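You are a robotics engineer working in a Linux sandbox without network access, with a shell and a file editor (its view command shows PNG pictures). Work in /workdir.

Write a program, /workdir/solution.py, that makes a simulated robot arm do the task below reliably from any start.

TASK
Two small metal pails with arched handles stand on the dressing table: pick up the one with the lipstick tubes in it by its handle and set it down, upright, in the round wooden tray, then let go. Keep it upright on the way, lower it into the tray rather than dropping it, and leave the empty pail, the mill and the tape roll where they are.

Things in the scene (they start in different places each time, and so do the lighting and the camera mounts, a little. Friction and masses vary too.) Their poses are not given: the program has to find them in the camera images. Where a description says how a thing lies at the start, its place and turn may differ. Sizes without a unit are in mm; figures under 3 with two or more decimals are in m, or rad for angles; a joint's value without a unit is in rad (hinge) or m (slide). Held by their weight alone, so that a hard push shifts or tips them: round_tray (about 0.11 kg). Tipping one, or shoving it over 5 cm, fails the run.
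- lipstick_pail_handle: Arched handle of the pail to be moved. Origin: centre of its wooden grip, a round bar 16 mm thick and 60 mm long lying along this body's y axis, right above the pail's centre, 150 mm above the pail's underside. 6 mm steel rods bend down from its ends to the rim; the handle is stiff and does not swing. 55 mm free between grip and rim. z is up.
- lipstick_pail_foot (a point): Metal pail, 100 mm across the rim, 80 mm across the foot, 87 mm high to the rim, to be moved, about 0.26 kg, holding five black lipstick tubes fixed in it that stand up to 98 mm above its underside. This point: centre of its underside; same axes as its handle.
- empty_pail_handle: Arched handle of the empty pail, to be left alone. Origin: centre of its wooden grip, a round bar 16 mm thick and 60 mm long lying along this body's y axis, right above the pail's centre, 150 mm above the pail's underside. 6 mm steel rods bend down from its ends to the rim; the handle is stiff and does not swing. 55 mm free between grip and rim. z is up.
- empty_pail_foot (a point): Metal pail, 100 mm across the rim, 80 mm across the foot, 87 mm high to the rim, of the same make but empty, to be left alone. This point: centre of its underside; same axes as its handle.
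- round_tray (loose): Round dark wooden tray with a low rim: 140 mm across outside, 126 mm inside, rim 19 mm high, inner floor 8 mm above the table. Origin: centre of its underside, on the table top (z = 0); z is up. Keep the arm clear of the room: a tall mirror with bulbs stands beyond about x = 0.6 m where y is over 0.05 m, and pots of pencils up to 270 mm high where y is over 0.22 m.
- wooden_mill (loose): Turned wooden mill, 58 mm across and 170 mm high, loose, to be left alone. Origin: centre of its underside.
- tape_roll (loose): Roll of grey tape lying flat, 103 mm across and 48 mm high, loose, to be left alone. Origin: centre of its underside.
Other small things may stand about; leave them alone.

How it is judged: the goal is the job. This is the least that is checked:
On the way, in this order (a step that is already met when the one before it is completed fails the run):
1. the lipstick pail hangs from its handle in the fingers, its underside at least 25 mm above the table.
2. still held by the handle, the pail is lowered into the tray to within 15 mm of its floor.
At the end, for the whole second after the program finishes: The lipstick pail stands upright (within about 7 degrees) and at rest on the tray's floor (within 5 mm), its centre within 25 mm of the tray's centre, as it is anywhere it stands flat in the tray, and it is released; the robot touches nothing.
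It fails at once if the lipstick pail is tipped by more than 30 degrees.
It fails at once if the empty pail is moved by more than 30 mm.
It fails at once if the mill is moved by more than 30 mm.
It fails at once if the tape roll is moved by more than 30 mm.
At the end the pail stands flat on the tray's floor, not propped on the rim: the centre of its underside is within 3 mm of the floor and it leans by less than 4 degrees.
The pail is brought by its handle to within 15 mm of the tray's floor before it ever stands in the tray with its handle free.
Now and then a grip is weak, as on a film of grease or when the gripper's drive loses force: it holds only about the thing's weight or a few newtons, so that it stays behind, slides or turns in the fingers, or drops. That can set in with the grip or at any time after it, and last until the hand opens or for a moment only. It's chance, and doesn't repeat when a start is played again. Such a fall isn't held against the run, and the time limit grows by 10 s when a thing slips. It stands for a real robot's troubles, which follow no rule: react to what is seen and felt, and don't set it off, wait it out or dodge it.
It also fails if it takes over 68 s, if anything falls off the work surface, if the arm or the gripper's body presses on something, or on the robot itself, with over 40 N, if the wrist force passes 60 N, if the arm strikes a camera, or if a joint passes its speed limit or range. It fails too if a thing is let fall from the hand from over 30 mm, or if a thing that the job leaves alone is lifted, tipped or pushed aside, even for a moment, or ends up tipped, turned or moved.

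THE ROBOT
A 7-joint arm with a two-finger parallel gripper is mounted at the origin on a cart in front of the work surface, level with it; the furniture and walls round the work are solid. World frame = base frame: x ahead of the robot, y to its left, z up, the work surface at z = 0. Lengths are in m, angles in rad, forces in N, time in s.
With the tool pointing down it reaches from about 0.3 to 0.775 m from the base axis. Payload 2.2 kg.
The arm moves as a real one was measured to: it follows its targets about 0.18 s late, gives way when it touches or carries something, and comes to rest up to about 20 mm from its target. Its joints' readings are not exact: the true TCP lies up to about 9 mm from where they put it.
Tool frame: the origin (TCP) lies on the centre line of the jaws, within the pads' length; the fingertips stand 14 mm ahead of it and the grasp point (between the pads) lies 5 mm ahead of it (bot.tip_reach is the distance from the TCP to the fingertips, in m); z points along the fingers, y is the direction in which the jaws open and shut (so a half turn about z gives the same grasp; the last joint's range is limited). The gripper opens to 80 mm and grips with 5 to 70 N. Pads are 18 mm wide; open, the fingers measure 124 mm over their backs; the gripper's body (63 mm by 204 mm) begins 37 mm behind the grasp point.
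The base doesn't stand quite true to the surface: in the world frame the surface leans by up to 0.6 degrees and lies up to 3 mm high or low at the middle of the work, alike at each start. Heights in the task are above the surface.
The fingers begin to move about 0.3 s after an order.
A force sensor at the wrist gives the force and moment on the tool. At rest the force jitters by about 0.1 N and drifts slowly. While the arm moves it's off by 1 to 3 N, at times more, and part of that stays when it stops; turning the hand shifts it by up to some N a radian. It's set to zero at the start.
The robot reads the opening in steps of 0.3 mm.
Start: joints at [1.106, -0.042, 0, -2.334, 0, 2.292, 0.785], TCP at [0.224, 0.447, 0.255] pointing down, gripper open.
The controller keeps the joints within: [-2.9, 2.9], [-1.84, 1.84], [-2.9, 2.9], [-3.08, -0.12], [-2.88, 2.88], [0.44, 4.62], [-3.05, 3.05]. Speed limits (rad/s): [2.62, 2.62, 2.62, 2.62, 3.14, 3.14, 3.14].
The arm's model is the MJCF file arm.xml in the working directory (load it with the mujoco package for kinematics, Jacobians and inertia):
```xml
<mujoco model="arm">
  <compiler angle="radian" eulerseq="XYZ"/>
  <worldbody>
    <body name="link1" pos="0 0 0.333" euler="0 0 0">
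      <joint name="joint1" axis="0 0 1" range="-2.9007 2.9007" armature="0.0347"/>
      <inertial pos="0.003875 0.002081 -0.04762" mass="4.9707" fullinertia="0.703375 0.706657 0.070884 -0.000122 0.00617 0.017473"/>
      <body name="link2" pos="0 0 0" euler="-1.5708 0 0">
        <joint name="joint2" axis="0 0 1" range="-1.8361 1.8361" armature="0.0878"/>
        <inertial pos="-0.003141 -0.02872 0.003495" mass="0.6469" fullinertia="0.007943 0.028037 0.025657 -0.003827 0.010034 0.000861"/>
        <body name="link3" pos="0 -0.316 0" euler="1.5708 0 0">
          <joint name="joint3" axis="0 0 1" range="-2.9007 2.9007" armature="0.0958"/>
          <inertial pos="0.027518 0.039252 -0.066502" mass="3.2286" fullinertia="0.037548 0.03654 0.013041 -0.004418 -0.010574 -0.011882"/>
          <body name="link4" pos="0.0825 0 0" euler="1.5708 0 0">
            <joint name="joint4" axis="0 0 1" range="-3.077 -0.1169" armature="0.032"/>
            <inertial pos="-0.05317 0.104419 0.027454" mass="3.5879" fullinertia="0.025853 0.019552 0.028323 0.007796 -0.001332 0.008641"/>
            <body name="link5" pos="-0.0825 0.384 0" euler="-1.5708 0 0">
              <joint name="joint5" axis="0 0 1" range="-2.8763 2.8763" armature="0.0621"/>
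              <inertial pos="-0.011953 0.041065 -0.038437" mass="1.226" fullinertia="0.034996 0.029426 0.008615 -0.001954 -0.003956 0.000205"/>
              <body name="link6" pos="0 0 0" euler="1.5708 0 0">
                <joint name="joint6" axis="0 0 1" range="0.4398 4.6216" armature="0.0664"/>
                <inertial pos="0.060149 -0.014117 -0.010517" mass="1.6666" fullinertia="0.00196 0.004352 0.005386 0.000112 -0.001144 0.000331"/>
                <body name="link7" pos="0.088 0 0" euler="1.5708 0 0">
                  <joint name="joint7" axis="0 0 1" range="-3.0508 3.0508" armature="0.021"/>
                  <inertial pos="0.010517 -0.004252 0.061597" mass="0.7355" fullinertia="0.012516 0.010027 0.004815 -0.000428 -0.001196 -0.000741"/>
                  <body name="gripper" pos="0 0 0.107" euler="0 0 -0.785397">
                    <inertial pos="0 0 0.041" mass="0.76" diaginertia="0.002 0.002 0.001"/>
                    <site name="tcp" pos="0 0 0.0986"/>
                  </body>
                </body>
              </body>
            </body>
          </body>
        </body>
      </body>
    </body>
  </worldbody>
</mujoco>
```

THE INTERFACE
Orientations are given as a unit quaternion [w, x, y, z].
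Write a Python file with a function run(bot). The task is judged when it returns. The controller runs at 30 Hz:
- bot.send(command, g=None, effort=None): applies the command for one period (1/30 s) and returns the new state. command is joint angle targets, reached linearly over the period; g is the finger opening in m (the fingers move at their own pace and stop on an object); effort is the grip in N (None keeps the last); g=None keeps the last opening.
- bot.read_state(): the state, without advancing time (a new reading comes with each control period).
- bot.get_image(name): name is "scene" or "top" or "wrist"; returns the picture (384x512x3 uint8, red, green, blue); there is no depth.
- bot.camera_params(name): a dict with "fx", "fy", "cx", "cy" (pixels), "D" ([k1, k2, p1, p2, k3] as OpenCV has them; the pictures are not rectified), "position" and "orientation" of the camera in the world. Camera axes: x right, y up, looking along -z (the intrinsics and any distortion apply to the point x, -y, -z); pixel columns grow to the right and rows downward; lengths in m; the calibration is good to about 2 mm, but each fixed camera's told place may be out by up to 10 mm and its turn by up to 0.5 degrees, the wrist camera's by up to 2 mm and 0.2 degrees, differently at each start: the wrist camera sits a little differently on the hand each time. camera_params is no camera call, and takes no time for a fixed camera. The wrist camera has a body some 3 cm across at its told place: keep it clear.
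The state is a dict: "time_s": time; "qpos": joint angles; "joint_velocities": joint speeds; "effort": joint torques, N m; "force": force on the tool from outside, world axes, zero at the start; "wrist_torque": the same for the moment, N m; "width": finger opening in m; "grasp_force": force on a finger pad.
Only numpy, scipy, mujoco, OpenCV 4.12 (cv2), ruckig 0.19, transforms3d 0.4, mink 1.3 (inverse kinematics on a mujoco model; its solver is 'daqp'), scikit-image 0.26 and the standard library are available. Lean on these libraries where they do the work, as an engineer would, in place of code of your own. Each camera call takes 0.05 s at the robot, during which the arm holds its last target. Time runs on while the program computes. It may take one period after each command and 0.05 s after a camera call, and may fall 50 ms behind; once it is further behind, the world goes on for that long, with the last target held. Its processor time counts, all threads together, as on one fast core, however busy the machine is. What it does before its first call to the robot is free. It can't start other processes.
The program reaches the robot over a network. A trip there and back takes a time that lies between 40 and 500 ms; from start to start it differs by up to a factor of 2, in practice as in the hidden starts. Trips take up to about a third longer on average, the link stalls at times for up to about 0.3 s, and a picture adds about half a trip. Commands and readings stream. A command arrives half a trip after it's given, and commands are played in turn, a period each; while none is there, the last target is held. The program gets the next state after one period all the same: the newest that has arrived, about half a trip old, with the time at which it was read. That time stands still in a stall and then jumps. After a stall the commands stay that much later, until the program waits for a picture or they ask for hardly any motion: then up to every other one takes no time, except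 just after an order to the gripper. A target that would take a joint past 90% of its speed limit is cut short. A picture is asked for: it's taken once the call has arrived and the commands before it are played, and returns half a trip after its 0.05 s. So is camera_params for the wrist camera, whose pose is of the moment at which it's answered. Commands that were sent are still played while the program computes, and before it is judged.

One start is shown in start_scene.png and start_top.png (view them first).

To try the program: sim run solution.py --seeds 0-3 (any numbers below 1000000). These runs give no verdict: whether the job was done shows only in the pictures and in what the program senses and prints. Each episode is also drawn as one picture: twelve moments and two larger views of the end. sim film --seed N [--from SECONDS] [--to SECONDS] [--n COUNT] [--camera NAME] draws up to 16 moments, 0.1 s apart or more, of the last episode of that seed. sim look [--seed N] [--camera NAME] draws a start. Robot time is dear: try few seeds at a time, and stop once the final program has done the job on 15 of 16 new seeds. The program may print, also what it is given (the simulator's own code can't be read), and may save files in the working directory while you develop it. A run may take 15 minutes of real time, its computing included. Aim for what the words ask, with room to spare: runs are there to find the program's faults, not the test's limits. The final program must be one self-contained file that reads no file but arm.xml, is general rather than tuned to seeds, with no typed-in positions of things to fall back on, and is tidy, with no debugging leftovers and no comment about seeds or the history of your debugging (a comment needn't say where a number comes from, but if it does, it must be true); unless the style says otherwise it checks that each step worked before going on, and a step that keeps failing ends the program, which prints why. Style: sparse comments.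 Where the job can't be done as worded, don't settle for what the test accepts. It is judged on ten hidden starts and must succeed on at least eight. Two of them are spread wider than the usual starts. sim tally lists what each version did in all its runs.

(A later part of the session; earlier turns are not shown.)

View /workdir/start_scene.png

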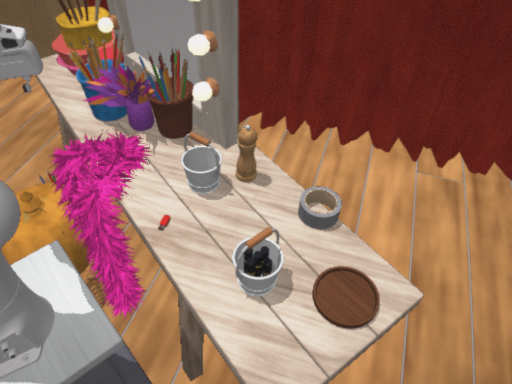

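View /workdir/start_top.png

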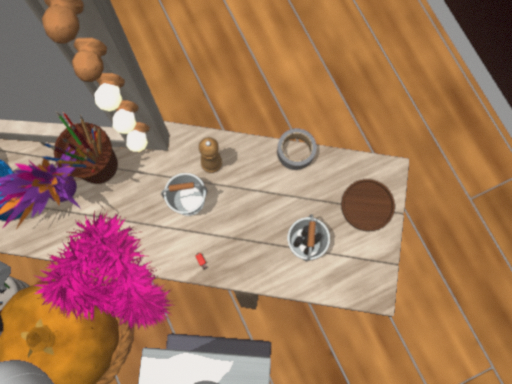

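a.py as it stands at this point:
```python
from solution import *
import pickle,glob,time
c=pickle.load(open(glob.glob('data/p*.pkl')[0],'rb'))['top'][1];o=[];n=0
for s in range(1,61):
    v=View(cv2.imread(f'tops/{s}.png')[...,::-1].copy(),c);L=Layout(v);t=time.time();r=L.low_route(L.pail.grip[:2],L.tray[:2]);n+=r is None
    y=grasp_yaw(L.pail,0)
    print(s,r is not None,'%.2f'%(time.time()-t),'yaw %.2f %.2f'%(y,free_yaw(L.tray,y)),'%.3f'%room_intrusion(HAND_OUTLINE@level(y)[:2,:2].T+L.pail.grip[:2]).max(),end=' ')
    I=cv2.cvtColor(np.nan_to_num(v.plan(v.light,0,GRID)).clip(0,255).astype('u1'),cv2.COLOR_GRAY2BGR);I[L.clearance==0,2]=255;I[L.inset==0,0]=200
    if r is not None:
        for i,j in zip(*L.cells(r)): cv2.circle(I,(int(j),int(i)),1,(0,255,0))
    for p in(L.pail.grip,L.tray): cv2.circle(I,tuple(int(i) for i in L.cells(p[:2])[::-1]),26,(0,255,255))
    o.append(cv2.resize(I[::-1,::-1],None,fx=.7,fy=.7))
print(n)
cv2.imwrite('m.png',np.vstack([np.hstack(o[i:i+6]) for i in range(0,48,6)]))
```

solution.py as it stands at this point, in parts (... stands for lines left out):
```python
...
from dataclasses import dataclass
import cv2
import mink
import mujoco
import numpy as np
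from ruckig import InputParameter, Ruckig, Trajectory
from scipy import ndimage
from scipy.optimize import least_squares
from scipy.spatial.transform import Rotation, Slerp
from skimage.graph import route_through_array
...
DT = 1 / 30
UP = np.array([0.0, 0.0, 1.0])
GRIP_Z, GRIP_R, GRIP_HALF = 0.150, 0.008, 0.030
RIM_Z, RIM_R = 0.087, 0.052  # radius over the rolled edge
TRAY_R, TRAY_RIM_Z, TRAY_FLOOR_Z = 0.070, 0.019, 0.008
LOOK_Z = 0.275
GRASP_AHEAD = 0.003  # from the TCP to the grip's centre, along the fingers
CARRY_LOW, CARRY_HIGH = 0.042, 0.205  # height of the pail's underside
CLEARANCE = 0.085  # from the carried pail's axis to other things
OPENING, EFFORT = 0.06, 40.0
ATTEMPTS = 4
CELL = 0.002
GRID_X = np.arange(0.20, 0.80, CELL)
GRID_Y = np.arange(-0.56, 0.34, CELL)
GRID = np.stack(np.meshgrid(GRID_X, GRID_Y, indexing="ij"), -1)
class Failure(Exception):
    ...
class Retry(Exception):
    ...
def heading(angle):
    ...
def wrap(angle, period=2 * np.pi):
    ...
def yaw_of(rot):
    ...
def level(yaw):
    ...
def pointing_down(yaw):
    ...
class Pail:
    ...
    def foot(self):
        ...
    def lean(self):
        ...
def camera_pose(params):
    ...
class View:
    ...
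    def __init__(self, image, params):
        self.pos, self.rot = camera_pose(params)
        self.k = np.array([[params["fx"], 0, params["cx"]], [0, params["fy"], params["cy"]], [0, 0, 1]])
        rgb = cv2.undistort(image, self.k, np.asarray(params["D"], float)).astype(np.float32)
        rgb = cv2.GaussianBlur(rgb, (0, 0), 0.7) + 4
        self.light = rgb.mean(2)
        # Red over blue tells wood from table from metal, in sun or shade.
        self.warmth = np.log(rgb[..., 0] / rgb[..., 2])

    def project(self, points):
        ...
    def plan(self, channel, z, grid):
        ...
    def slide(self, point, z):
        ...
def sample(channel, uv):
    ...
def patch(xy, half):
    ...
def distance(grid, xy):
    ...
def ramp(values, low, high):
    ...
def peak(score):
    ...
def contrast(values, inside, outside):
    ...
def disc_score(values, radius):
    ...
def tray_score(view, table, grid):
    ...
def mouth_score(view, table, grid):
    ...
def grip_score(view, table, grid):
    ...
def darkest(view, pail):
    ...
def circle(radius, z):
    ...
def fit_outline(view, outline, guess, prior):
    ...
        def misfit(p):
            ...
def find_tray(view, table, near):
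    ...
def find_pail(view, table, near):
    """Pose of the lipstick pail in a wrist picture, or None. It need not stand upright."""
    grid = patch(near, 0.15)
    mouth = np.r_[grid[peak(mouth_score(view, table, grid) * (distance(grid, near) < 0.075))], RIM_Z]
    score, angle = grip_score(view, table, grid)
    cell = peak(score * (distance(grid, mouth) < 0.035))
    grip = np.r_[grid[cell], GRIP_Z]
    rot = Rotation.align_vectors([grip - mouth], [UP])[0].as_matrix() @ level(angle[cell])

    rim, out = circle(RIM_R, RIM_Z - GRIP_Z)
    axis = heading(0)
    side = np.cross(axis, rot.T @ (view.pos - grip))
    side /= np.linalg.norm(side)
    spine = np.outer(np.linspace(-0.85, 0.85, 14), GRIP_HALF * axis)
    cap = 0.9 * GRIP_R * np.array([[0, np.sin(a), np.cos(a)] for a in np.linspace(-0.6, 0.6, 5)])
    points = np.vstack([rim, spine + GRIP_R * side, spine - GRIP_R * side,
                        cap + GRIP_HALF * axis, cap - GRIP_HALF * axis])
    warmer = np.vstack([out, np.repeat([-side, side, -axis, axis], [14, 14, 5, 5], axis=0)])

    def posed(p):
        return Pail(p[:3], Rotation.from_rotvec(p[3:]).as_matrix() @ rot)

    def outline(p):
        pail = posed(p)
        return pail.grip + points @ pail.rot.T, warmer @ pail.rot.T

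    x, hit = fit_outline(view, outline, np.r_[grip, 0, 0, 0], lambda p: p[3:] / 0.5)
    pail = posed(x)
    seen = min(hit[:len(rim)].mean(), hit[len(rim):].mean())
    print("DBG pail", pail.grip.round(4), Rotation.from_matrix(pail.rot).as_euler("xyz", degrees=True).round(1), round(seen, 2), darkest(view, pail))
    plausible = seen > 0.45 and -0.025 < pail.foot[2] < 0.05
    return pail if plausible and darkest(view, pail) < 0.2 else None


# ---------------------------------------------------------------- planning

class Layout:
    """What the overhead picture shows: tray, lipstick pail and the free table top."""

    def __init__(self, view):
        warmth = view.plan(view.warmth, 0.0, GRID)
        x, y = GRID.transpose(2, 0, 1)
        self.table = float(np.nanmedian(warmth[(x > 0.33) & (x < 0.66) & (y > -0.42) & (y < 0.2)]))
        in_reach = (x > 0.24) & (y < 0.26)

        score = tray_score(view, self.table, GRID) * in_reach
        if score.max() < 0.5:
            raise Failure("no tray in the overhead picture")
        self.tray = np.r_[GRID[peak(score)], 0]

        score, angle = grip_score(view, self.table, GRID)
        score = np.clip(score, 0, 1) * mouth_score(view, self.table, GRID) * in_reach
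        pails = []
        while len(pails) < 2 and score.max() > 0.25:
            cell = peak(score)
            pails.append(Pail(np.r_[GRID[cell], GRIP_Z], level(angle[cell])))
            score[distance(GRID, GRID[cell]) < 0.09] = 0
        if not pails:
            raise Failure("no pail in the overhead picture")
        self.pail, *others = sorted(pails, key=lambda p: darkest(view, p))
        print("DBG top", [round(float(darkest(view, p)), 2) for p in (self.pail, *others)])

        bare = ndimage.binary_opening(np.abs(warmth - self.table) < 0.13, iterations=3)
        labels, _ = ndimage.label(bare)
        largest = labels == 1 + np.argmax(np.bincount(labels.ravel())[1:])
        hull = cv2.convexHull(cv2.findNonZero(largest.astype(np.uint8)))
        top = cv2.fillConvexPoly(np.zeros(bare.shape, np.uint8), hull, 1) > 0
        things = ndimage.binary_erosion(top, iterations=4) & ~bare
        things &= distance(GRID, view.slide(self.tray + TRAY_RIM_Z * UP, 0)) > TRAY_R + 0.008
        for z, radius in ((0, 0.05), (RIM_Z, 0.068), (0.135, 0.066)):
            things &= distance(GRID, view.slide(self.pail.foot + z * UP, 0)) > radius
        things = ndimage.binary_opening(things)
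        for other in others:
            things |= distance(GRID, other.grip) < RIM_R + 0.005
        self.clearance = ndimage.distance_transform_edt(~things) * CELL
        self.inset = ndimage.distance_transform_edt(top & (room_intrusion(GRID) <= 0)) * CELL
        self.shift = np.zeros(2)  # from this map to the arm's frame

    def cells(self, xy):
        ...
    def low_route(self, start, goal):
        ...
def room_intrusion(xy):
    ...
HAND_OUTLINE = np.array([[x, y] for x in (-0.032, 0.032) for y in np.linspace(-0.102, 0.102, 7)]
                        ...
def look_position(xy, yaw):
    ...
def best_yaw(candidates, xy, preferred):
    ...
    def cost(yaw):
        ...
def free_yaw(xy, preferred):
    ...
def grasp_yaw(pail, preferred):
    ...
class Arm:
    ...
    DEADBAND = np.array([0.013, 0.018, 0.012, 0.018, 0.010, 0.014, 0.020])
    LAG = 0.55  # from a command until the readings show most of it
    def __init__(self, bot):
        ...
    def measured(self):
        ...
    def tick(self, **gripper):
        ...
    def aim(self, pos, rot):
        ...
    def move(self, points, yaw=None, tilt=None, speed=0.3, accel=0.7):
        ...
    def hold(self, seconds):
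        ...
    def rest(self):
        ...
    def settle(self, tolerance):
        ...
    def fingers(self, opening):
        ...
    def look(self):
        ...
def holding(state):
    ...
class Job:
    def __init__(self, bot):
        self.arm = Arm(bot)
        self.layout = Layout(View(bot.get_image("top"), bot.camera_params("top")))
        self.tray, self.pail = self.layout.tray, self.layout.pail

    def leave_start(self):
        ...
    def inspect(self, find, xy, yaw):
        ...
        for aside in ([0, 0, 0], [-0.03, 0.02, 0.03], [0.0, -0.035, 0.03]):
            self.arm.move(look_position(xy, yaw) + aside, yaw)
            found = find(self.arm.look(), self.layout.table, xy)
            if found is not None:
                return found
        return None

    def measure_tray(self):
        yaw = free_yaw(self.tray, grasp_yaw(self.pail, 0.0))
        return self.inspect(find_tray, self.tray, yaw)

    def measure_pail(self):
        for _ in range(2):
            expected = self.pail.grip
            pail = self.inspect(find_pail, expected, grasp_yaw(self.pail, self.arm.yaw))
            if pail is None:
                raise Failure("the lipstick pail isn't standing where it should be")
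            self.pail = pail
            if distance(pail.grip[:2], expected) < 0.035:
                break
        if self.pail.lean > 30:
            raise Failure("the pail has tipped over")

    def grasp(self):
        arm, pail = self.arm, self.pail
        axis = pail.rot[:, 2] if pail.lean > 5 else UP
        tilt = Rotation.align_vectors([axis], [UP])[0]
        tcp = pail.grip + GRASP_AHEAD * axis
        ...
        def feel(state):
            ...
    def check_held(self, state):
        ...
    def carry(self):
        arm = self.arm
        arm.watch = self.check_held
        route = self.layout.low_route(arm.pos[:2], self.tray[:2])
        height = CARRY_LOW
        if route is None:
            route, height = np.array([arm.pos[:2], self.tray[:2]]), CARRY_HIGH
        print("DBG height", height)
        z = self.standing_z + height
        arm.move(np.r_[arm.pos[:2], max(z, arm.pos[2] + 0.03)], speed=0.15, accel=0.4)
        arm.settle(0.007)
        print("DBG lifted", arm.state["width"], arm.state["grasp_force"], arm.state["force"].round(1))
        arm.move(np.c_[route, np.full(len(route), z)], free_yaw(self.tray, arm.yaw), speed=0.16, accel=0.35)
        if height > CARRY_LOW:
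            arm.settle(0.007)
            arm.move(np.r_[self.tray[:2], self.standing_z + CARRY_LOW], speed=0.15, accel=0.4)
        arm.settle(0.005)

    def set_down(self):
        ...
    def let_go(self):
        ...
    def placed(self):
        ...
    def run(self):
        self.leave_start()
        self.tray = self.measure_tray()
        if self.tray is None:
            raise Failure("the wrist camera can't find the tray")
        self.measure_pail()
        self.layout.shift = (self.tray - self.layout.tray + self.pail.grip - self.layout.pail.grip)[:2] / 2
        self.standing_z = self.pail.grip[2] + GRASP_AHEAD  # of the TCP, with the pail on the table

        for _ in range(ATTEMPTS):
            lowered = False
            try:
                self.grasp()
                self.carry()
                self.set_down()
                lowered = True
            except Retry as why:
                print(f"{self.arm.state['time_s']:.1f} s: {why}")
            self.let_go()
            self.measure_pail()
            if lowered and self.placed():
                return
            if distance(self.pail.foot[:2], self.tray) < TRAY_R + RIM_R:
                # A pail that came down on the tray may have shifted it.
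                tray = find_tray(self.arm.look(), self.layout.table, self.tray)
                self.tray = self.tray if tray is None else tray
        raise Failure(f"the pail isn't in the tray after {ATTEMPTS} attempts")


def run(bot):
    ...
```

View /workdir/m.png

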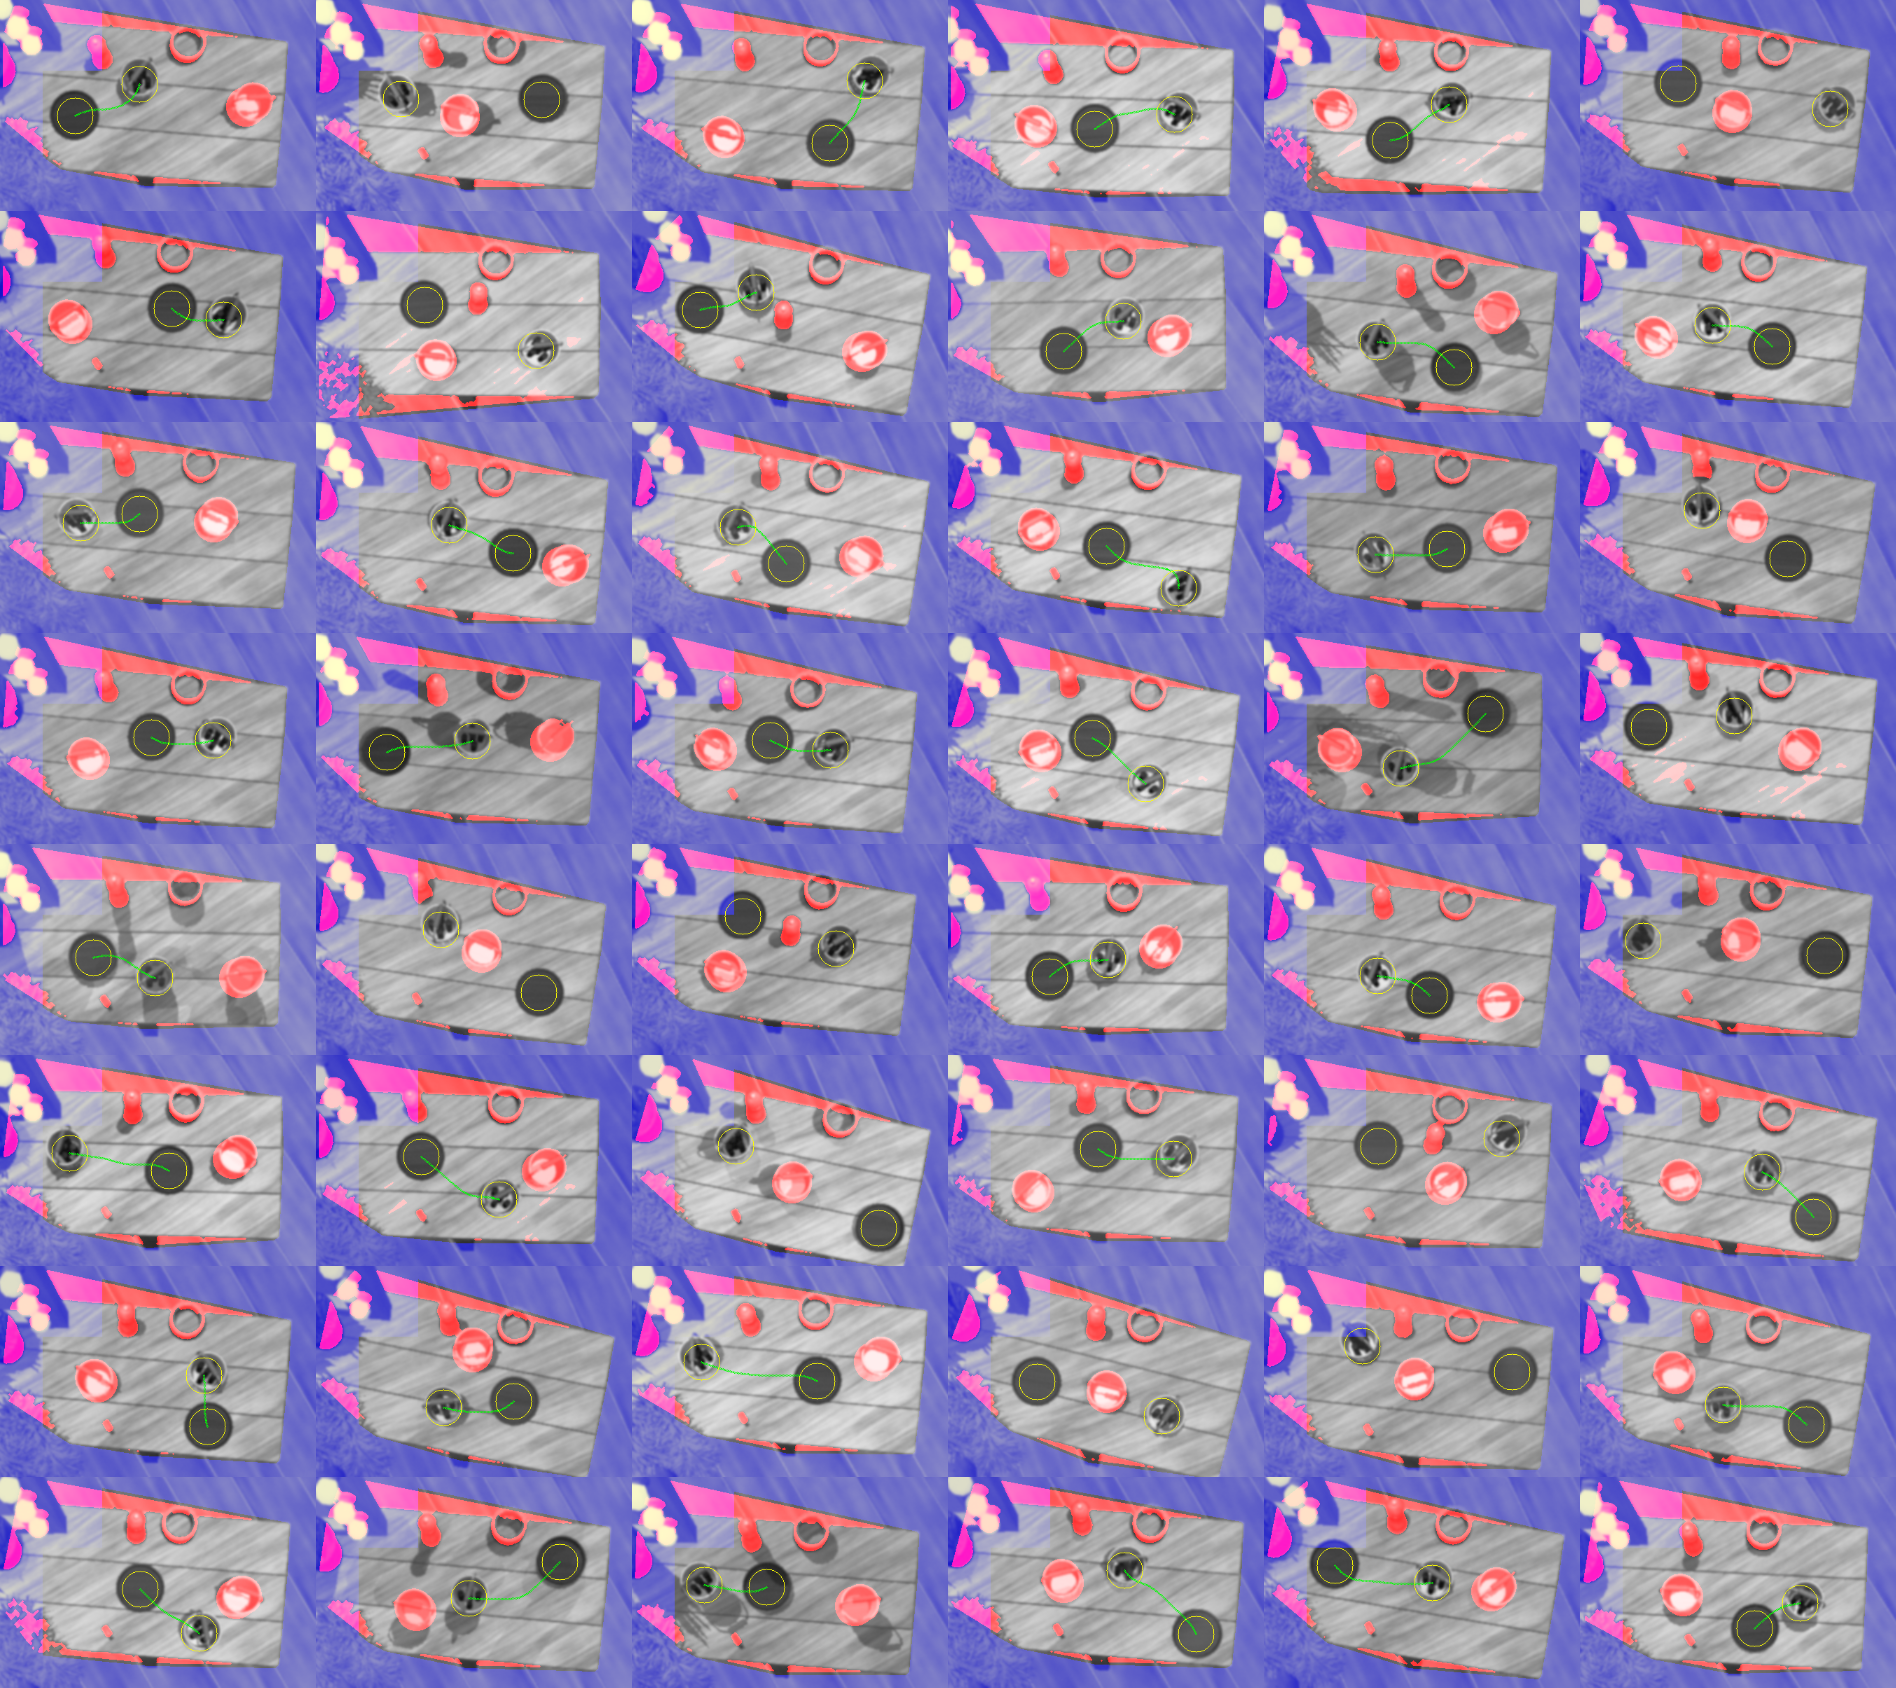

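```bash
cd /workdir; python - <<'E'
s=open('solution.py').read()
def rep(a,b):
    global s
    assert s.count(a)==1,a
    s=s.replace(a,b)
rep('''        self.light = rgb.mean(2)
''','''        self.light, self.red = rgb.mean(2), rgb[..., 0].copy()
''')
rep('''"""What the overhead picture shows: tray, lipstick pail and the free table top."""

    def __init__(self, view):
''','''"""What the overhead picture shows: the tray, the pails (darkest first) and the bare table."""

    def __init__(self, view):
        self.view = view
''')
rep('''        self.pail, *others = sorted(pails, key=lambda p: darkest(view, p))
        print("DBG top", [round(float(darkest(view, p)), 2) for p in (self.pail, *others)])

        bare = ndimage.binary_opening(np.abs(warmth - self.table) < 0.13, iterations=3)
        labels, _ = ndimage.label(bare)
        largest = labels == 1 + np.argmax(np.bincount(labels.ravel())[1:])
        hull = cv2.convexHull(cv2.findNonZero(largest.astype(np.uint8)))
        top = cv2.fillConvexPoly(np.zeros(bare.shape, np.uint8), hull, 1) > 0
        things = ndimage.binary_erosion(top, iterations=4) & ~bare
        things &= distance(GRID, view.slide(self.tray + TRAY_RIM_Z * UP, 0)) > TRAY_R + 0.008
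        for z, radius in ((0, 0.05), (RIM_Z, 0.068), (0.135, 0.066)):
            things &= distance(GRID, view.slide(self.pail.foot + z * UP, 0)) > radius
        things = ndimage.binary_opening(things)
        for other in others:
            things |= distance(GRID, other.grip) < RIM_R + 0.005
        self.clearance = ndimage.distance_transform_edt(~things) * CELL
        self.inset = ndimage.distance_transform_edt(top & (room_intrusion(GRID) <= 0)) * CELL
        self.shift = np.zeros(2)  # from this map to the arm's frame
''','''        self.pails = sorted(pails, key=lambda p: darkest(view, p))

        glare = (view.plan(view.red, 0.0, GRID) > 240) & (warmth < self.table)
        self.bare = ndimage.binary_opening((np.abs(warmth - self.table) < 0.13) | glare, iterations=3)


class Chart:
    """Room for carrying one of a layout's pails. shift leads from the layout to the arm's frame."""

    def __init__(self, layout, carried, shift):
        self.shift = shift
        labels, _ = ndimage.label(layout.bare & (room_intrusion(GRID) <= 0))
        largest = labels == 1 + np.argmax(np.bincount(labels.ravel())[1:])
        hull = cv2.convexHull(cv2.findNonZero(largest.astype(np.uint8)))
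        top = cv2.fillConvexPoly(np.zeros(labels.shape, np.uint8), hull, 1) > 0

        things = ndimage.binary_erosion(top, iterations=4) & ~layout.bare
        for base, z, radius in ((layout.tray, TRAY_RIM_Z, TRAY_R + 0.008), (carried.foot, 0, 0.05),
                                (carried.foot, RIM_Z, 0.068), (carried.foot, 0.135, 0.066)):
            things &= distance(GRID, layout.view.slide(base + z * UP, 0)) > radius
        things = ndimage.binary_opening(things)
        for pail in layout.pails:
            if pail is not carried:
                things |= distance(GRID, pail.grip) < RIM_R + 0.005
        self.clearance = ndimage.distance_transform_edt(~things) * CELL
        self.inset = ndimage.distance_transform_edt(top & (room_intrusion(GRID) <= 0)) * CELL
''')
rep('"""Pose of the lipstick pail in a wrist picture, or None. It need not stand upright."""','"""Pose of a pail in a wrist picture, or None. It need not stand upright."""')
rep('''    plausible = seen > 0.45 and -0.025 < pail.foot[2] < 0.05
    return pail if plausible and darkest(view, pail) < 0.2 else None
''','''    if seen < 0.45 or not -0.025 < pail.foot[2] < 0.05:
        return None
    pail.has_lipsticks = darkest(view, pail) < 0.2
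    return pail
''')
rep('''z up

''','''z up
    has_lipsticks: bool = False

''')
rep('''        self.tray, self.pail = self.layout.tray, self.layout.pail
''','''        self.tray, self.pail = self.layout.tray, self.layout.pails[0]
        self.chart = None
        self.standing_z = None  # of the TCP, holding the pail on the table
''')
rep('''    def measure_tray(self):
        yaw = free_yaw(self.tray, grasp_yaw(self.pail, 0.0))
        return self.inspect(find_tray, self.tray, yaw)

    def measure_pail(self):
        for _ in range(2):
            expected = self.pail.grip
            pail = self.inspect(find_pail, expected, grasp_yaw(self.pail, self.arm.yaw))
            if pail is None:
                raise Failure("the lipstick pail isn't standing where it should be")
            self.pail = pail
            if distance(pail.grip[:2], expected) < 0.035:
                break
        if self.pail.lean > 30:
            raise Failure("the pail has tipped over")
''','''    def measure_pail(self, expected):
        for _ in range(2):
            pail = self.inspect(find_pail, expected.grip, grasp_yaw(expected, self.arm.yaw))
            if pail is None or distance(pail.grip[:2], expected.grip) < 0.035:
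                break
            expected = pail
        return pail if pail and pail.has_lipsticks and pail.lean < 30 else None

    def survey(self):
        layout = self.layout
        self.tray = self.inspect(find_tray, layout.tray, free_yaw(layout.tray, grasp_yaw(self.pail, 0.0)))
        if self.tray is None:
            raise Failure("the wrist camera can't find the tray")
        for rough in layout.pails:
            self.pail = self.measure_pail(rough)
            if self.pail:
                self.chart = Chart(layout, rough, (self.tray - layout.tray + self.pail.grip - rough.grip)[:2] / 2)
                self.standing_z = self.pail.grip[2] + GRASP_AHEAD
                return
        raise Failure("the wrist camera finds no pail with lipsticks")
''')
rep('self.layout.low_route','self.chart.low_route')
rep('''        self.tray = self.measure_tray()
        if self.tray is None:
            raise Failure("the wrist camera can't find the tray")
        self.measure_pail()
        self.layout.shift = (self.tray - self.layout.tray + self.pail.grip - self.layout.pail.grip)[:2] / 2
        self.standing_z = self.pail.grip[2] + GRASP_AHEAD  # of the TCP, with the pail on the table

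''','''        self.survey()
''')
rep('''            self.measure_pail()
''','''            self.pail = self.measure_pail(self.pail)
            if self.pail is None:
                raise Failure("the pail isn't standing where it left the hand")
''')
open('solution.py','w').write(s)
E
cat > harness.txt <<'E'

_run = run
def run(bot):
    import pickle, time
    rec = dict(log=[], shots=[])
    class B:
        def __getattr__(s, n): return getattr(bot, n)
        def send(s, q, **k):
            st = bot.send(q, **k); rec["log"].append((q.copy(), k, st)); return st
        def get_image(s, n):
            s.im = bot.get_image(n); return s.im
        def camera_params(s, n):
            c = bot.camera_params(n); rec["shots"].append((n, s.im, c, bot.read_state())); return c
    _c = Job.carry
    if INHAND:
        _s = Job.set_down
        def sd(self):
            self.arm.bot.get_image("wrist"); self.arm.bot.camera_params("wrist"); _s(self)
        Job.set_down = sd
    try: _run(B())
    finally:
        n=f"data/r{int(time.time()*1000)}.pkl"; print(n); pickle.dump(rec, open(n, "wb"))
E
(cat solution.py; echo "INHAND=True"; cat harness.txt) > dev.py; sim run dev.py --seeds 1,2
```

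```text
seed 1: ran (11.45 s, 0.32 s of it while the program computed)
  peaks (forces smoothed over 0.04 s; joint_speed as a share of its limit): {'wrist_N': 1.26, 'joint_speed': 0.53}
  printed:
    DBG tray [ 0.4881  0.1163 -0.0048] 1.0
    DBG pail [ 0.5746 -0.0736  0.1542] [ -0.4   1.4 142.2] 0.97 0.25109145
    DBG pail [ 0.5059 -0.3827  0.1567] [-1.1  1.2 91.9] 0.94 0.38935682
    stopped: the wrist camera finds no pail with lipsticks
    data/r1799214761550.pkl
seed 2: ran (44.13 s, 0.35 s of it while the program computed)
  peaks (forces smoothed over 0.04 s; joint_speed as a share of its limit): {'wrist_N': 6.49, 'joint_speed': 0.38}
  printed:
    DBG tray [ 0.5407 -0.3209 -0.0009] 1.0
    DBG pail [0.5445 0.0982 0.1523] [-1.2 -1.  29. ] 0.9 0.11703585
    DBG settle 11.0 [ -9.6   4.7 -21.3] 0.036
    DBG settle 11.8 [ 17.1 -10.1  29.3] 0.067
    DBG settle 12.6 [-25.6  17.6 -31.7] 0.095
    DBG settle 13.5 [ 28.3 -25.5  37.5] 0.118
    13.5 s: the arm stays 53 mm from its target
    DBG pail [0.5431 0.102  0.1527] [-1.2 -1.  27.8] 0.94 0.07944038
    DBG settle 19.5 [  4.2 -13.2  -1.1] 0.026
    DBG settle 20.3 [ 1.6 13.2 14.7] 0.036
    DBG settle 21.1 [ -4.5 -28.  -15. ] 0.055
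    DBG settle 22.0 [19.1 30.8 37.4] 0.1
    22.0 s: the arm stays 52 mm from its target
    DBG pail [0.5422 0.1022 0.1524] [-1.1 -1.  28. ] 0.92 0.114866346
    DBG settle 27.9 [-0.4 21.6  0.2] 0.037
    DBG settle 28.7 [ 10.8 -23.   15.3] 0.064
    DBG settle 29.5 [-15.9  28.6 -14.3] 0.075
    DBG settle 30.5 [ 28.  -25.1  36.2] 0.111
    30.5 s: the arm stays 52 mm from its target
    DBG pail [0.5431 0.1005 0.1526] [-1.2 -1.1 26.7] 0.93 0.084915616
    DBG settle 36.4 [  4.8 -13.5  -0.3] 0.024
    DBG settle 37.2 [ 2.7 13.6 14.9] 0.036
    DBG settle 38.0 [ -4.8 -28.1 -14.9] 0.056
    DBG settle 38.9 [18.6 30.6 37.2] 0.099
    38.9 s: the arm stays 52 mm from its target
    DBG pail [0.5424 0.1008 0.1524] [-1.1 -1.  27.1] 0.93 0.11581287
    stopped: the pail isn't in the tray after 4 attempts
    data/r1799214779764.pkl
seed 1 drawn, picture: /workdir/pics/film_5_1.png
seed 2 drawn, picture: /workdir/pics/film_5_2.png
2 run
```

```bash
cd /workdir; cat > a.py <<'E'
import pickle,glob,numpy as np,cv2
np.set_printoptions(precision=0,suppress=True,linewidth=200)
F=sorted(glob.glob('data/r*.pkl'));o=[]
for f in F:
    d=pickle.load(open(f,'rb'));o.append(np.hstack([s[1][...,::-1] for s in d['shots'][1:4]]))
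cv2.imwrite('m.png',np.vstack(o))
L=d['log'];q0=None
for q,k,s in L[::3]:
    if 6<s['time_s']<14.2:
        if q0 is None:q0=q
        print('%.2f'%s['time_s'],(q-q0)*1000,(s['qpos']-q0)*1000,(s['qpos']-q)*1000)
E
python a.py
```

View /workdir/m.png

```text
6.04 [0. 0. 0. 0. 0. 0. 0.] [-65.  83. -10.  82.   0. -17. -67.] [-65.  83. -10.  82.   0. -17. -67.]
6.16 [ 37. -36.   0. -50.  -0.  14.  37.] [-58.  82.  -7.  82.   0. -18. -67.] [ -95.  118.   -7.  133.    0.  -32. -104.]
6.24 [  82.  -75.    0. -103.   -0.   28.   82.] [-44.  76.  -7.  80.   0. -18. -59.] [-125.  151.   -7.  183.    0.  -46. -141.]
6.36 [ 130. -110.    0. -150.   -0.   40.  130.] [-16.  58.  -5.  61.   0. -17. -35.] [-145.  168.   -5.  211.    0.  -57. -165.]
6.45 [ 180. -142.    0. -191.   -0.   49.  180.] [ 12.  35.  -4.  32.   0. -13.  -8.] [-168.  177.   -4.  223.    0.  -62. -188.]
6.55 [ 232. -170.    0. -227.   -0.   57.  232.] [ 50.   5.  -4. -11.   0.  -2.  30.] [-182.  174.   -4.  216.    0.  -59. -202.]
6.65 [ 285. -193.    0. -256.   -0.   63.  285.] [ 95. -30.  -3. -59.   0.  10.  76.] [-190.  163.   -3.  198.    0.  -53. -210.]
6.76 [ 341. -212.    0. -280.   -0.   68.  341.] [ 150.  -69.   -2. -110.    0.   22.  130.] [-191.  144.   -2.  170.    0.  -45. -211.]
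6.85 [ 397. -227.    0. -298.   -0.   71.  397.] [ 198.  -99.   -1. -150.    0.   32.  178.] [-199.  128.   -1.  148.    0.  -40. -219.]
6.94 [ 455. -236.    0. -310.   -0.   73.  455.] [ 245. -126.   -0. -185.    0.   39.  225.] [-210.  110.   -0.  125.    0.  -34. -230.]
7.06 [ 513. -241.   -0. -316.   -0.   74.  513.] [ 305. -155.   -0. -222.    0.   47.  285.] [-208.   86.   -0.   93.    0.  -27. -228.]
7.16 [ 568. -239.   -0. -313.   -0.   74.  568.] [ 358. -175.   -0. -247.    0.   53.  339.] [-210.   64.   -0.   66.    0.  -21. -229.]
7.22 [ 614. -221.   -0. -291.   -0.   71.  614.] [ 395. -186.    0. -261.    0.   56.  377.] [-218.   35.    0.   30.    0.  -15. -237.]
7.36 [ 646. -199.   -0. -271.   -0.   67.  646.] [ 472. -201.    0. -280.    0.   60.  454.] [-173.   -3.    0.  -10.    0.   -7. -192.]
7.44 [ 664. -195.   -0. -267.   -0.   64.  664.] [ 520. -206.    0. -287.    0.   62.  502.] [-143.  -11.    0.  -20.    0.   -2. -162.]
7.56 [ 670. -194.   -0. -266.   -0.   63.  670.] [ 583. -207.    0. -288.    0.   65.  564.] [ -86.  -13.    0.  -22.    0.    2. -105.]
7.63 [ 670. -194.   -0. -266.   -0.   63.  670.] [ 617. -207.    1. -288.    0.   68.  597.] [-53. -13.   1. -22.   0.   5. -73.]
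7.72 [ 670. -194.   -0. -266.   -0.   63.  670.] [ 648. -207.    1. -288.    0.   68.  627.] [-22. -13.   1. -22.   0.   5. -43.]
7.86 [ 670. -194.   -0. -266.   -0.   63.  670.] [ 670. -205.    1. -288.    0.   68.  649.] [ -0. -12.   1. -22.   0.   5. -21.]
7.92 [ 670. -194.   -0. -266.   -0.   63.  670.] [ 672. -205.    1. -288.    0.   68.  652.] [  2. -11.   1. -22.   0.   5. -18.]
8.05 [ 670. -194.   -0. -266.   -0.   63.  670.] [ 672. -204.    0. -288.    0.   68.  652.] [  2. -11.   0. -22.   0.   5. -18.]
8.16 [ 670. -194.   -0. -266.   -0.   63.  670.] [ 672. -204.    0. -288.    0.   68.  652.] [  2. -11.   0. -22.   0.   5. -18.]
8.24 [ 670. -194.   -0. -266.   -0.   63.  670.] [ 672. -204.    0. -288.    0.   68.  652.] [  2. -11.   0. -22.   0.   5. -18.]
8.96 [ 670. -193.   -0. -265.   -0.   64.  670.] [ 672. -204.    0. -288.    0.   68.  652.] [  2. -11.   0. -22.   0.   3. -18.]
9.06 [ 673. -186.   -0. -262.   -0.   77.  674.] [ 672. -204.    0. -288.    0.   68.  652.] [ -1. -18.   0. -25.   0.  -9. -21.]
9.16 [ 681. -163.   -0. -253.   -0.   90.  685.] [ 672. -204.    0. -288.    0.   68.  652.] [ -9. -41.   0. -35.   0. -22. -32.]
9.23 [ 694. -127.   -0. -236.   -0.  109.  702.] [ 672. -204.    0. -288.    0.   68.  652.] [-22. -78.   0. -52.   0. -42. -49.]
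9.35 [ 708.  -87.   -0. -217.   -0.  130.  720.] [ 672. -203.    0. -288.    0.   74.  654.] [ -35. -116.    0.  -71.    0.  -56.  -66.]
9.45 [ 718.  -54.   -0. -199.   -0.  145.  734.] [ 673. -196.    0. -286.    0.   84.  658.] [ -45. -142.    0.  -87.    0.  -61.  -76.]
9.55 [ 724.  -38.   -0. -190.   -0.  152.  741.] [ 680. -178.    0. -280.    0.  100.  668.] [ -44. -140.    0.  -90.    0.  -52.  -72.]
9.62 [ 725.  -34.   -0. -188.   -0.  154.  742.] [ 688. -158.    0. -273.    0.  114.  679.] [ -37. -124.    0.  -85.    0.  -40.  -63.]
9.74 [ 725.  -34.   -0. -189.   -0.  154.  742.] [ 706. -111.    0. -253.    0.  140.  701.] [-19. -77.   0. -64.   0. -14. -41.]
9.85 [ 725.  -29.   -0. -202.   -0.  161.  742.] [ 718.  -72.    0. -234.    0.  156.  715.] [ -7. -43.   0. -31.   0.  -6. -27.]
9.95 [ 725.  -15.   -0. -233.   -0.  182.  742.] [ 723.  -49.    0. -220.    0.  162.  721.] [ -2. -33.   0.  13.   0. -20. -22.]
10.03 [ 725.    4.   -0. -241.   -0.  209.  742.] [ 723.  -40.    0. -213.    0.  162.  722.] [ -1. -44.   0.  28.   0. -47. -20.]
10.15 [ 725.   22.   -0. -247.   -0.  233.  742.] [ 723.  -37.    0. -210.    0.  162.  722.] [ -1. -59.   0.  37.   0. -71. -20.]
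10.25 [ 725.   32.   -0. -250.   -0.  245.  742.] [ 723.  -34.    0. -212.    0.  162.  722.] [ -1. -65.   0.  38.   0. -83. -20.]
10.33 [ 725.   33.   -0. -250.   -0.  247.  742.] [ 723.  -25.    0. -221.    0.  166.  722.] [ -1. -58.   0.  30.   0. -81. -20.]
10.44 [ 725.   33.   -0. -250.   -0.  247.  742.] [ 723.   -5.    0. -235.    0.  190.  722.] [ -1. -38.   0.  16.   0. -57. -20.]
10.56 [ 725.   33.   -0. -250.   -0.  247.  742.] [ 723.   21.    0. -244.    0.  221.  722.] [ -1. -12.   0.   7.   0. -27. -20.]
10.63 [ 725.   33.   -0. -250.   -0.  247.  742.] [ 723.   35.    0. -246.    0.  234.  722.] [ -1.   2.   0.   5.   0. -14. -20.]
10.73 [ 725.   33.   -0. -250.   -0.  247.  742.] [ 723.   44.    0. -246.    0.  241.  722.] [ -1.  11.   0.   5.   0.  -6. -20.]
10.85 [ 725.   33.   -0. -250.   -0.  247.  742.] [ 723.   46.    0. -246.    0.  243.  722.] [ -1.  13.   0.   5.   0.  -5. -20.]
10.93 [ 725.   33.   -0. -250.   -0.  247.  742.] [ 723.   46.    0. -246.    0.  243.  722.] [ -1.  13.   0.   5.   0.  -5. -20.]
11.05 [ 689.  -28.    0. -204.   -0.  212.  742.] [ 723.   46.    0. -246.    0.  243.  722.] [ 34.  73.   0. -42.   0.  31. -20.]
11.14 [ 689.  -28.    0. -204.   -0.  212.  742.] [ 723.   46.    0. -246.    0.  243.  722.] [ 34.  73.   0. -42.   0.  31. -20.]
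11.24 [ 689.  -28.    0. -204.   -0.  212.  742.] [ 723.   46.    0. -246.    0.  243.  722.] [ 34.  73.   0. -42.   0.  31. -20.]
11.35 [ 689.  -28.    0. -204.   -0.  212.  742.] [ 722.   43.   -0. -241.    0.  246.  726.] [ 32.  70.  -0. -38.   0.  34. -16.]
11.46 [ 689.  -28.    0. -204.   -0.  212.  742.] [ 708.   21.   -3. -218.    0.  247.  729.] [ 19.  49.  -3. -14.   0.  35. -13.]
11.56 [ 689.  -28.    0. -204.   -0.  212.  742.] [ 698.   -3.   -4. -208.    0.  242.  729.] [  8.  25.  -4.  -4.   0.  30. -13.]
11.64 [ 689.  -28.    0. -204.   -0.  212.  742.] [ 694.  -15.   -5. -208.    0.  238.  729.] [  5.  12.  -5.  -4.   0.  26. -13.]
11.75 [ 689.  -28.    0. -204.   -0.  212.  742.] [ 694.  -18.   -5. -208.    0.  237.  729.] [  5.   9.  -5.  -4.   0.  25. -13.]
11.85 [ 730.   35.   16. -259.   -0.  210.  697.] [ 694.  -18.   -5. -208.    0.  236.  729.] [-36. -53. -21.  52.   0.  27.  32.]
11.95 [ 730.   35.   16. -259.   -0.  210.  697.] [ 694.  -18.   -5. -208.    0.  236.  729.] [-36. -53. -21.  52.   0.  27.  32.]
12.06 [ 730.   35.   16. -259.   -0.  210.  697.] [ 694.  -18.   -5. -208.    0.  236.  729.] [-36. -53. -21.  52.   0.  26.  32.]
12.14 [ 730.   35.   16. -259.   -0.  210.  697.] [ 697.  -14.   -2. -215.    0.  222.  721.] [-32. -49. -18.  44.   0.  12.  24.]
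12.24 [ 730.   35.   16. -259.   -0.  210.  697.] [ 717.    9.    6. -244.    0.  212.  716.] [-12. -26. -10.  15.   0.   3.  20.]
12.35 [ 730.   35.   16. -259.   -0.  210.  697.] [ 736.   39.   12. -258.    0.  213.  716.] [ 6.  4. -4.  1.  0.  3. 20.]
12.43 [ 730.   35.   16. -259.   -0.  210.  697.] [ 740.   51.   12. -258.    0.  214.  716.] [11. 15. -4.  1.  0.  4. 20.]
12.55 [ 730.   35.   16. -259.   -0.  210.  697.] [ 740.   52.   12. -258.    0.  214.  716.] [10. 17. -4.  1.  0.  4. 20.]
12.66 [ 681.  -30.  -17. -203.   -0.  253.  742.] [ 740.   52.   12. -258.    0.  214.  716.] [ 59.  82.  30. -56.   0. -40. -25.]
12.75 [ 681.  -30.  -17. -203.   -0.  253.  742.] [ 740.   52.   12. -258.    0.  214.  716.] [ 59.  82.  30. -56.   0. -40. -25.]
12.85 [ 681.  -30.  -17. -203.   -0.  253.  742.] [ 740.   52.   12. -258.    0.  214.  716.] [ 59.  82.  30. -56.   0. -40. -25.]
12.95 [ 681.  -30.  -17. -203.   -0.  253.  742.] [ 732.   43.    2. -244.    0.  252.  731.] [ 51.  74.  20. -41.   0.  -1. -11.]
13.04 [ 681.  -30.  -17. -203.   -0.  253.  742.] [ 707.   19.  -13. -215.    0.  266.  732.] [ 26.  49.   5. -12.   0.  13. -10.]
13.15 [ 681.  -30.  -17. -203.   -0.  253.  742.] [ 683.  -10.  -21. -201.    0.  266.  732.] [  3.  20.  -4.   2.   0.  13. -10.]
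13.25 [ 681.  -30.  -17. -203.   -0.  253.  742.] [ 679.  -22.  -23. -201.    0.  266.  732.] [ -2.   8.  -6.   2.   0.  13. -10.]
13.36 [ 681.  -30.  -17. -203.   -0.  253.  742.] [ 681.  -23.  -23. -201.    0.  266.  732.] [  0.   8.  -6.   1.   0.  13. -10.]
13.46 [ 681.  -30.  -17. -203.   -0.  253.  742.] [ 683.  -23.  -23. -202.    0.  266.  732.] [  2.   8.  -6.   1.   0.  13. -10.]
13.56 [ 681.  -30.  -17. -203.   -0.  253.  742.] [ 683.  -23.  -23. -202.    0.  266.  732.] [  2.   8.  -6.   1.   0.  13. -10.]
13.66 [ 681.  -30.  -17. -203.   -0.  253.  742.] [ 683.  -23.  -23. -202.    0.  266.  732.] [  2.   8.  -6.   1.   0.  13. -10.]
13.76 [ 681.  -30.  -17. -203.   -0.  253.  742.] [ 683.  -23.  -23. -202.    0.  266.  732.] [  2.   8.  -6.   1.   0.  13. -10.]
13.85 [ 681.  -30.  -17. -203.   -0.  253.  742.] [ 683.  -23.  -23. -202.    0.  266.  732.] [  2.   8.  -6.   1.   0.  13. -10.]
13.96 [ 681.  -30.  -17. -203.   -0.  253.  742.] [ 683.  -23.  -23. -202.    0.  266.  732.] [  2.   8.  -6.   1.   0.  13. -10.]
14.03 [ 681.  -30.  -17. -203.   -0.  253.  742.] [ 683.  -23.  -23. -202.    0.  266.  732.] [  2.   8.  -6.   1.   0.  13. -10.]
14.14 [ 681.  -30.  -17. -203.   -0.  253.  742.] [ 683.  -23.  -23. -202.    0.  266.  732.] [  2.   8.  -6.   1.   0.  13. -10.]
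```

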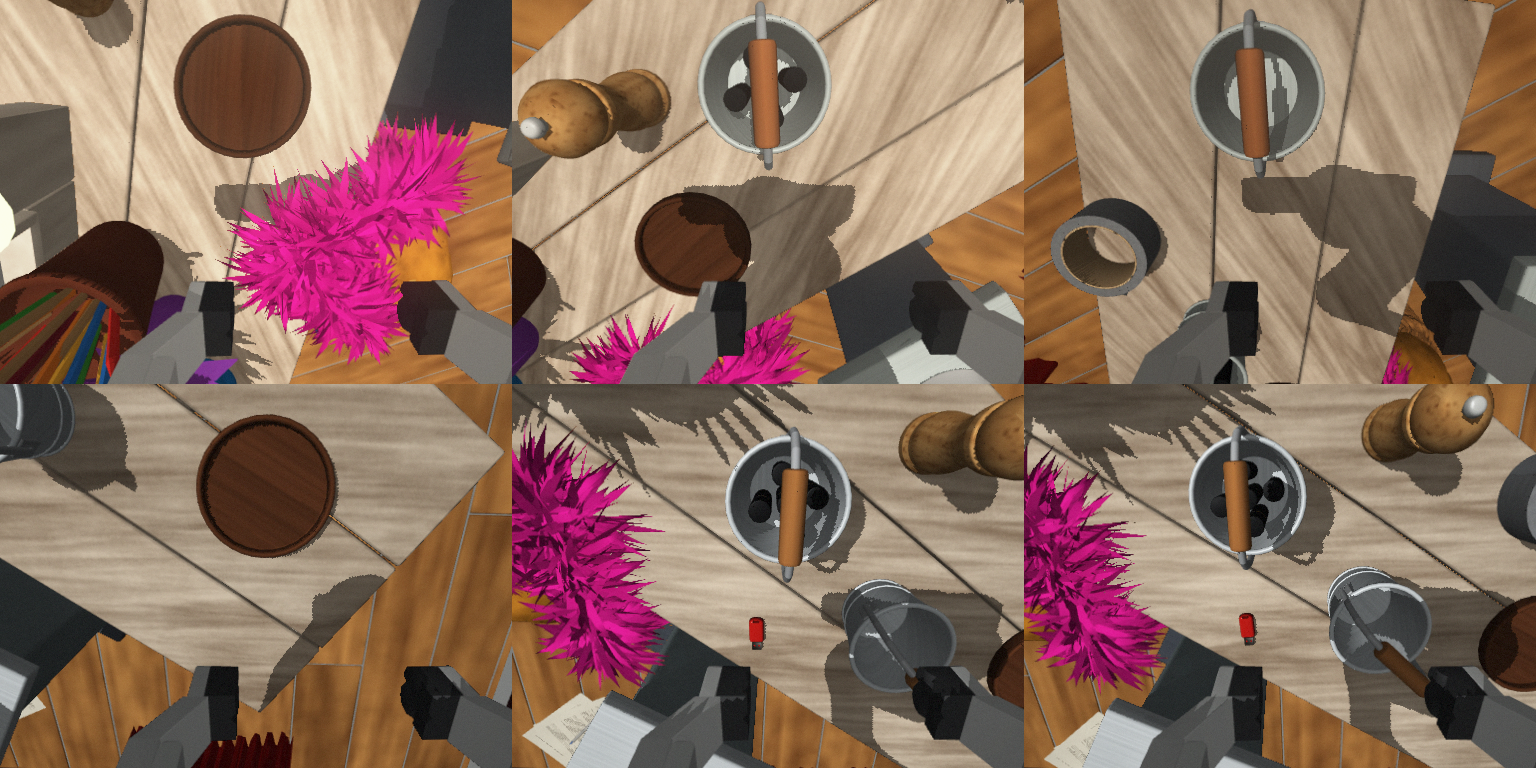

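```bash
cd /workdir; cat > a.py <<'E'
import solution as S
from solution import *
import pickle,glob,time,builtins
S.print=lambda *a:None
def meas(view,pail):
    centre = pail.foot + RIM_Z * pail.rot[:, 2]
    grid = patch(centre, RIM_R)
    red, r = view.plan(view.red, centre[2], grid), distance(grid, centre)
    return np.array([np.nanpercentile(red[r < 0.036], 4) / np.nanpercentile(red[(r>.038)&(r < .046)], q) for q in (25,50)]+[darkest(view,pail)]).round(2)
c=pickle.load(open(glob.glob('data/p*.pkl')[0],'rb'))['top'][1];M=[]
for s in range(1,61):
    v=View(cv2.imread(f'tops/{s}.png')[...,::-1].copy(),c);L=Layout(v);M.append([meas(v,p) for p in L.pails])
M=np.array(M);print(M.min(0),M.max(0),(M[:,1]/M[:,0]).min(0))
for f in sorted(glob.glob('data/q*.pkl')):
    d=pickle.load(open(f,'rb'));L=Layout(View(*d['top']))
    for n,im,cp,st in d['shots'][1:]:
        v=View(im,cp);p=find_pail(v,L.table,d['p'][n=='empty'][1]);print(n,meas(v,p))
for f in sorted(glob.glob('data/r*.pkl')):
    d=pickle.load(open(f,'rb'));L=Layout(View(*d['shots'][0][1:3]))
    for n,im,cp,st in d['shots'][2:]:
        v=View(im,cp);p=find_pail(v,L.table,v.pos);print(meas(v,p))
E
python a.py
```

```text
[[0.18 0.16 0.12]
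 [0.74 0.55 0.31]] [[0.67 0.59 0.39]
 [0.96 0.85 0.58]] [1.3492064 1.2727273 1.108108 ]
pail [0.15 0.13 0.06]
near [0.15 0.13 0.06]
empty [1.01 0.89 0.24]
pail [0.16 0.14 0.07]
near [0.15 0.13 0.06]
empty [1.06 0.9  0.27]
[0.59 0.52 0.25]
[0.96 0.85 0.39]
[0.26 0.2  0.12]
[0.22 0.18 0.08]
[0.27 0.22 0.12]
[0.22 0.18 0.08]
[0.25 0.21 0.12]
```

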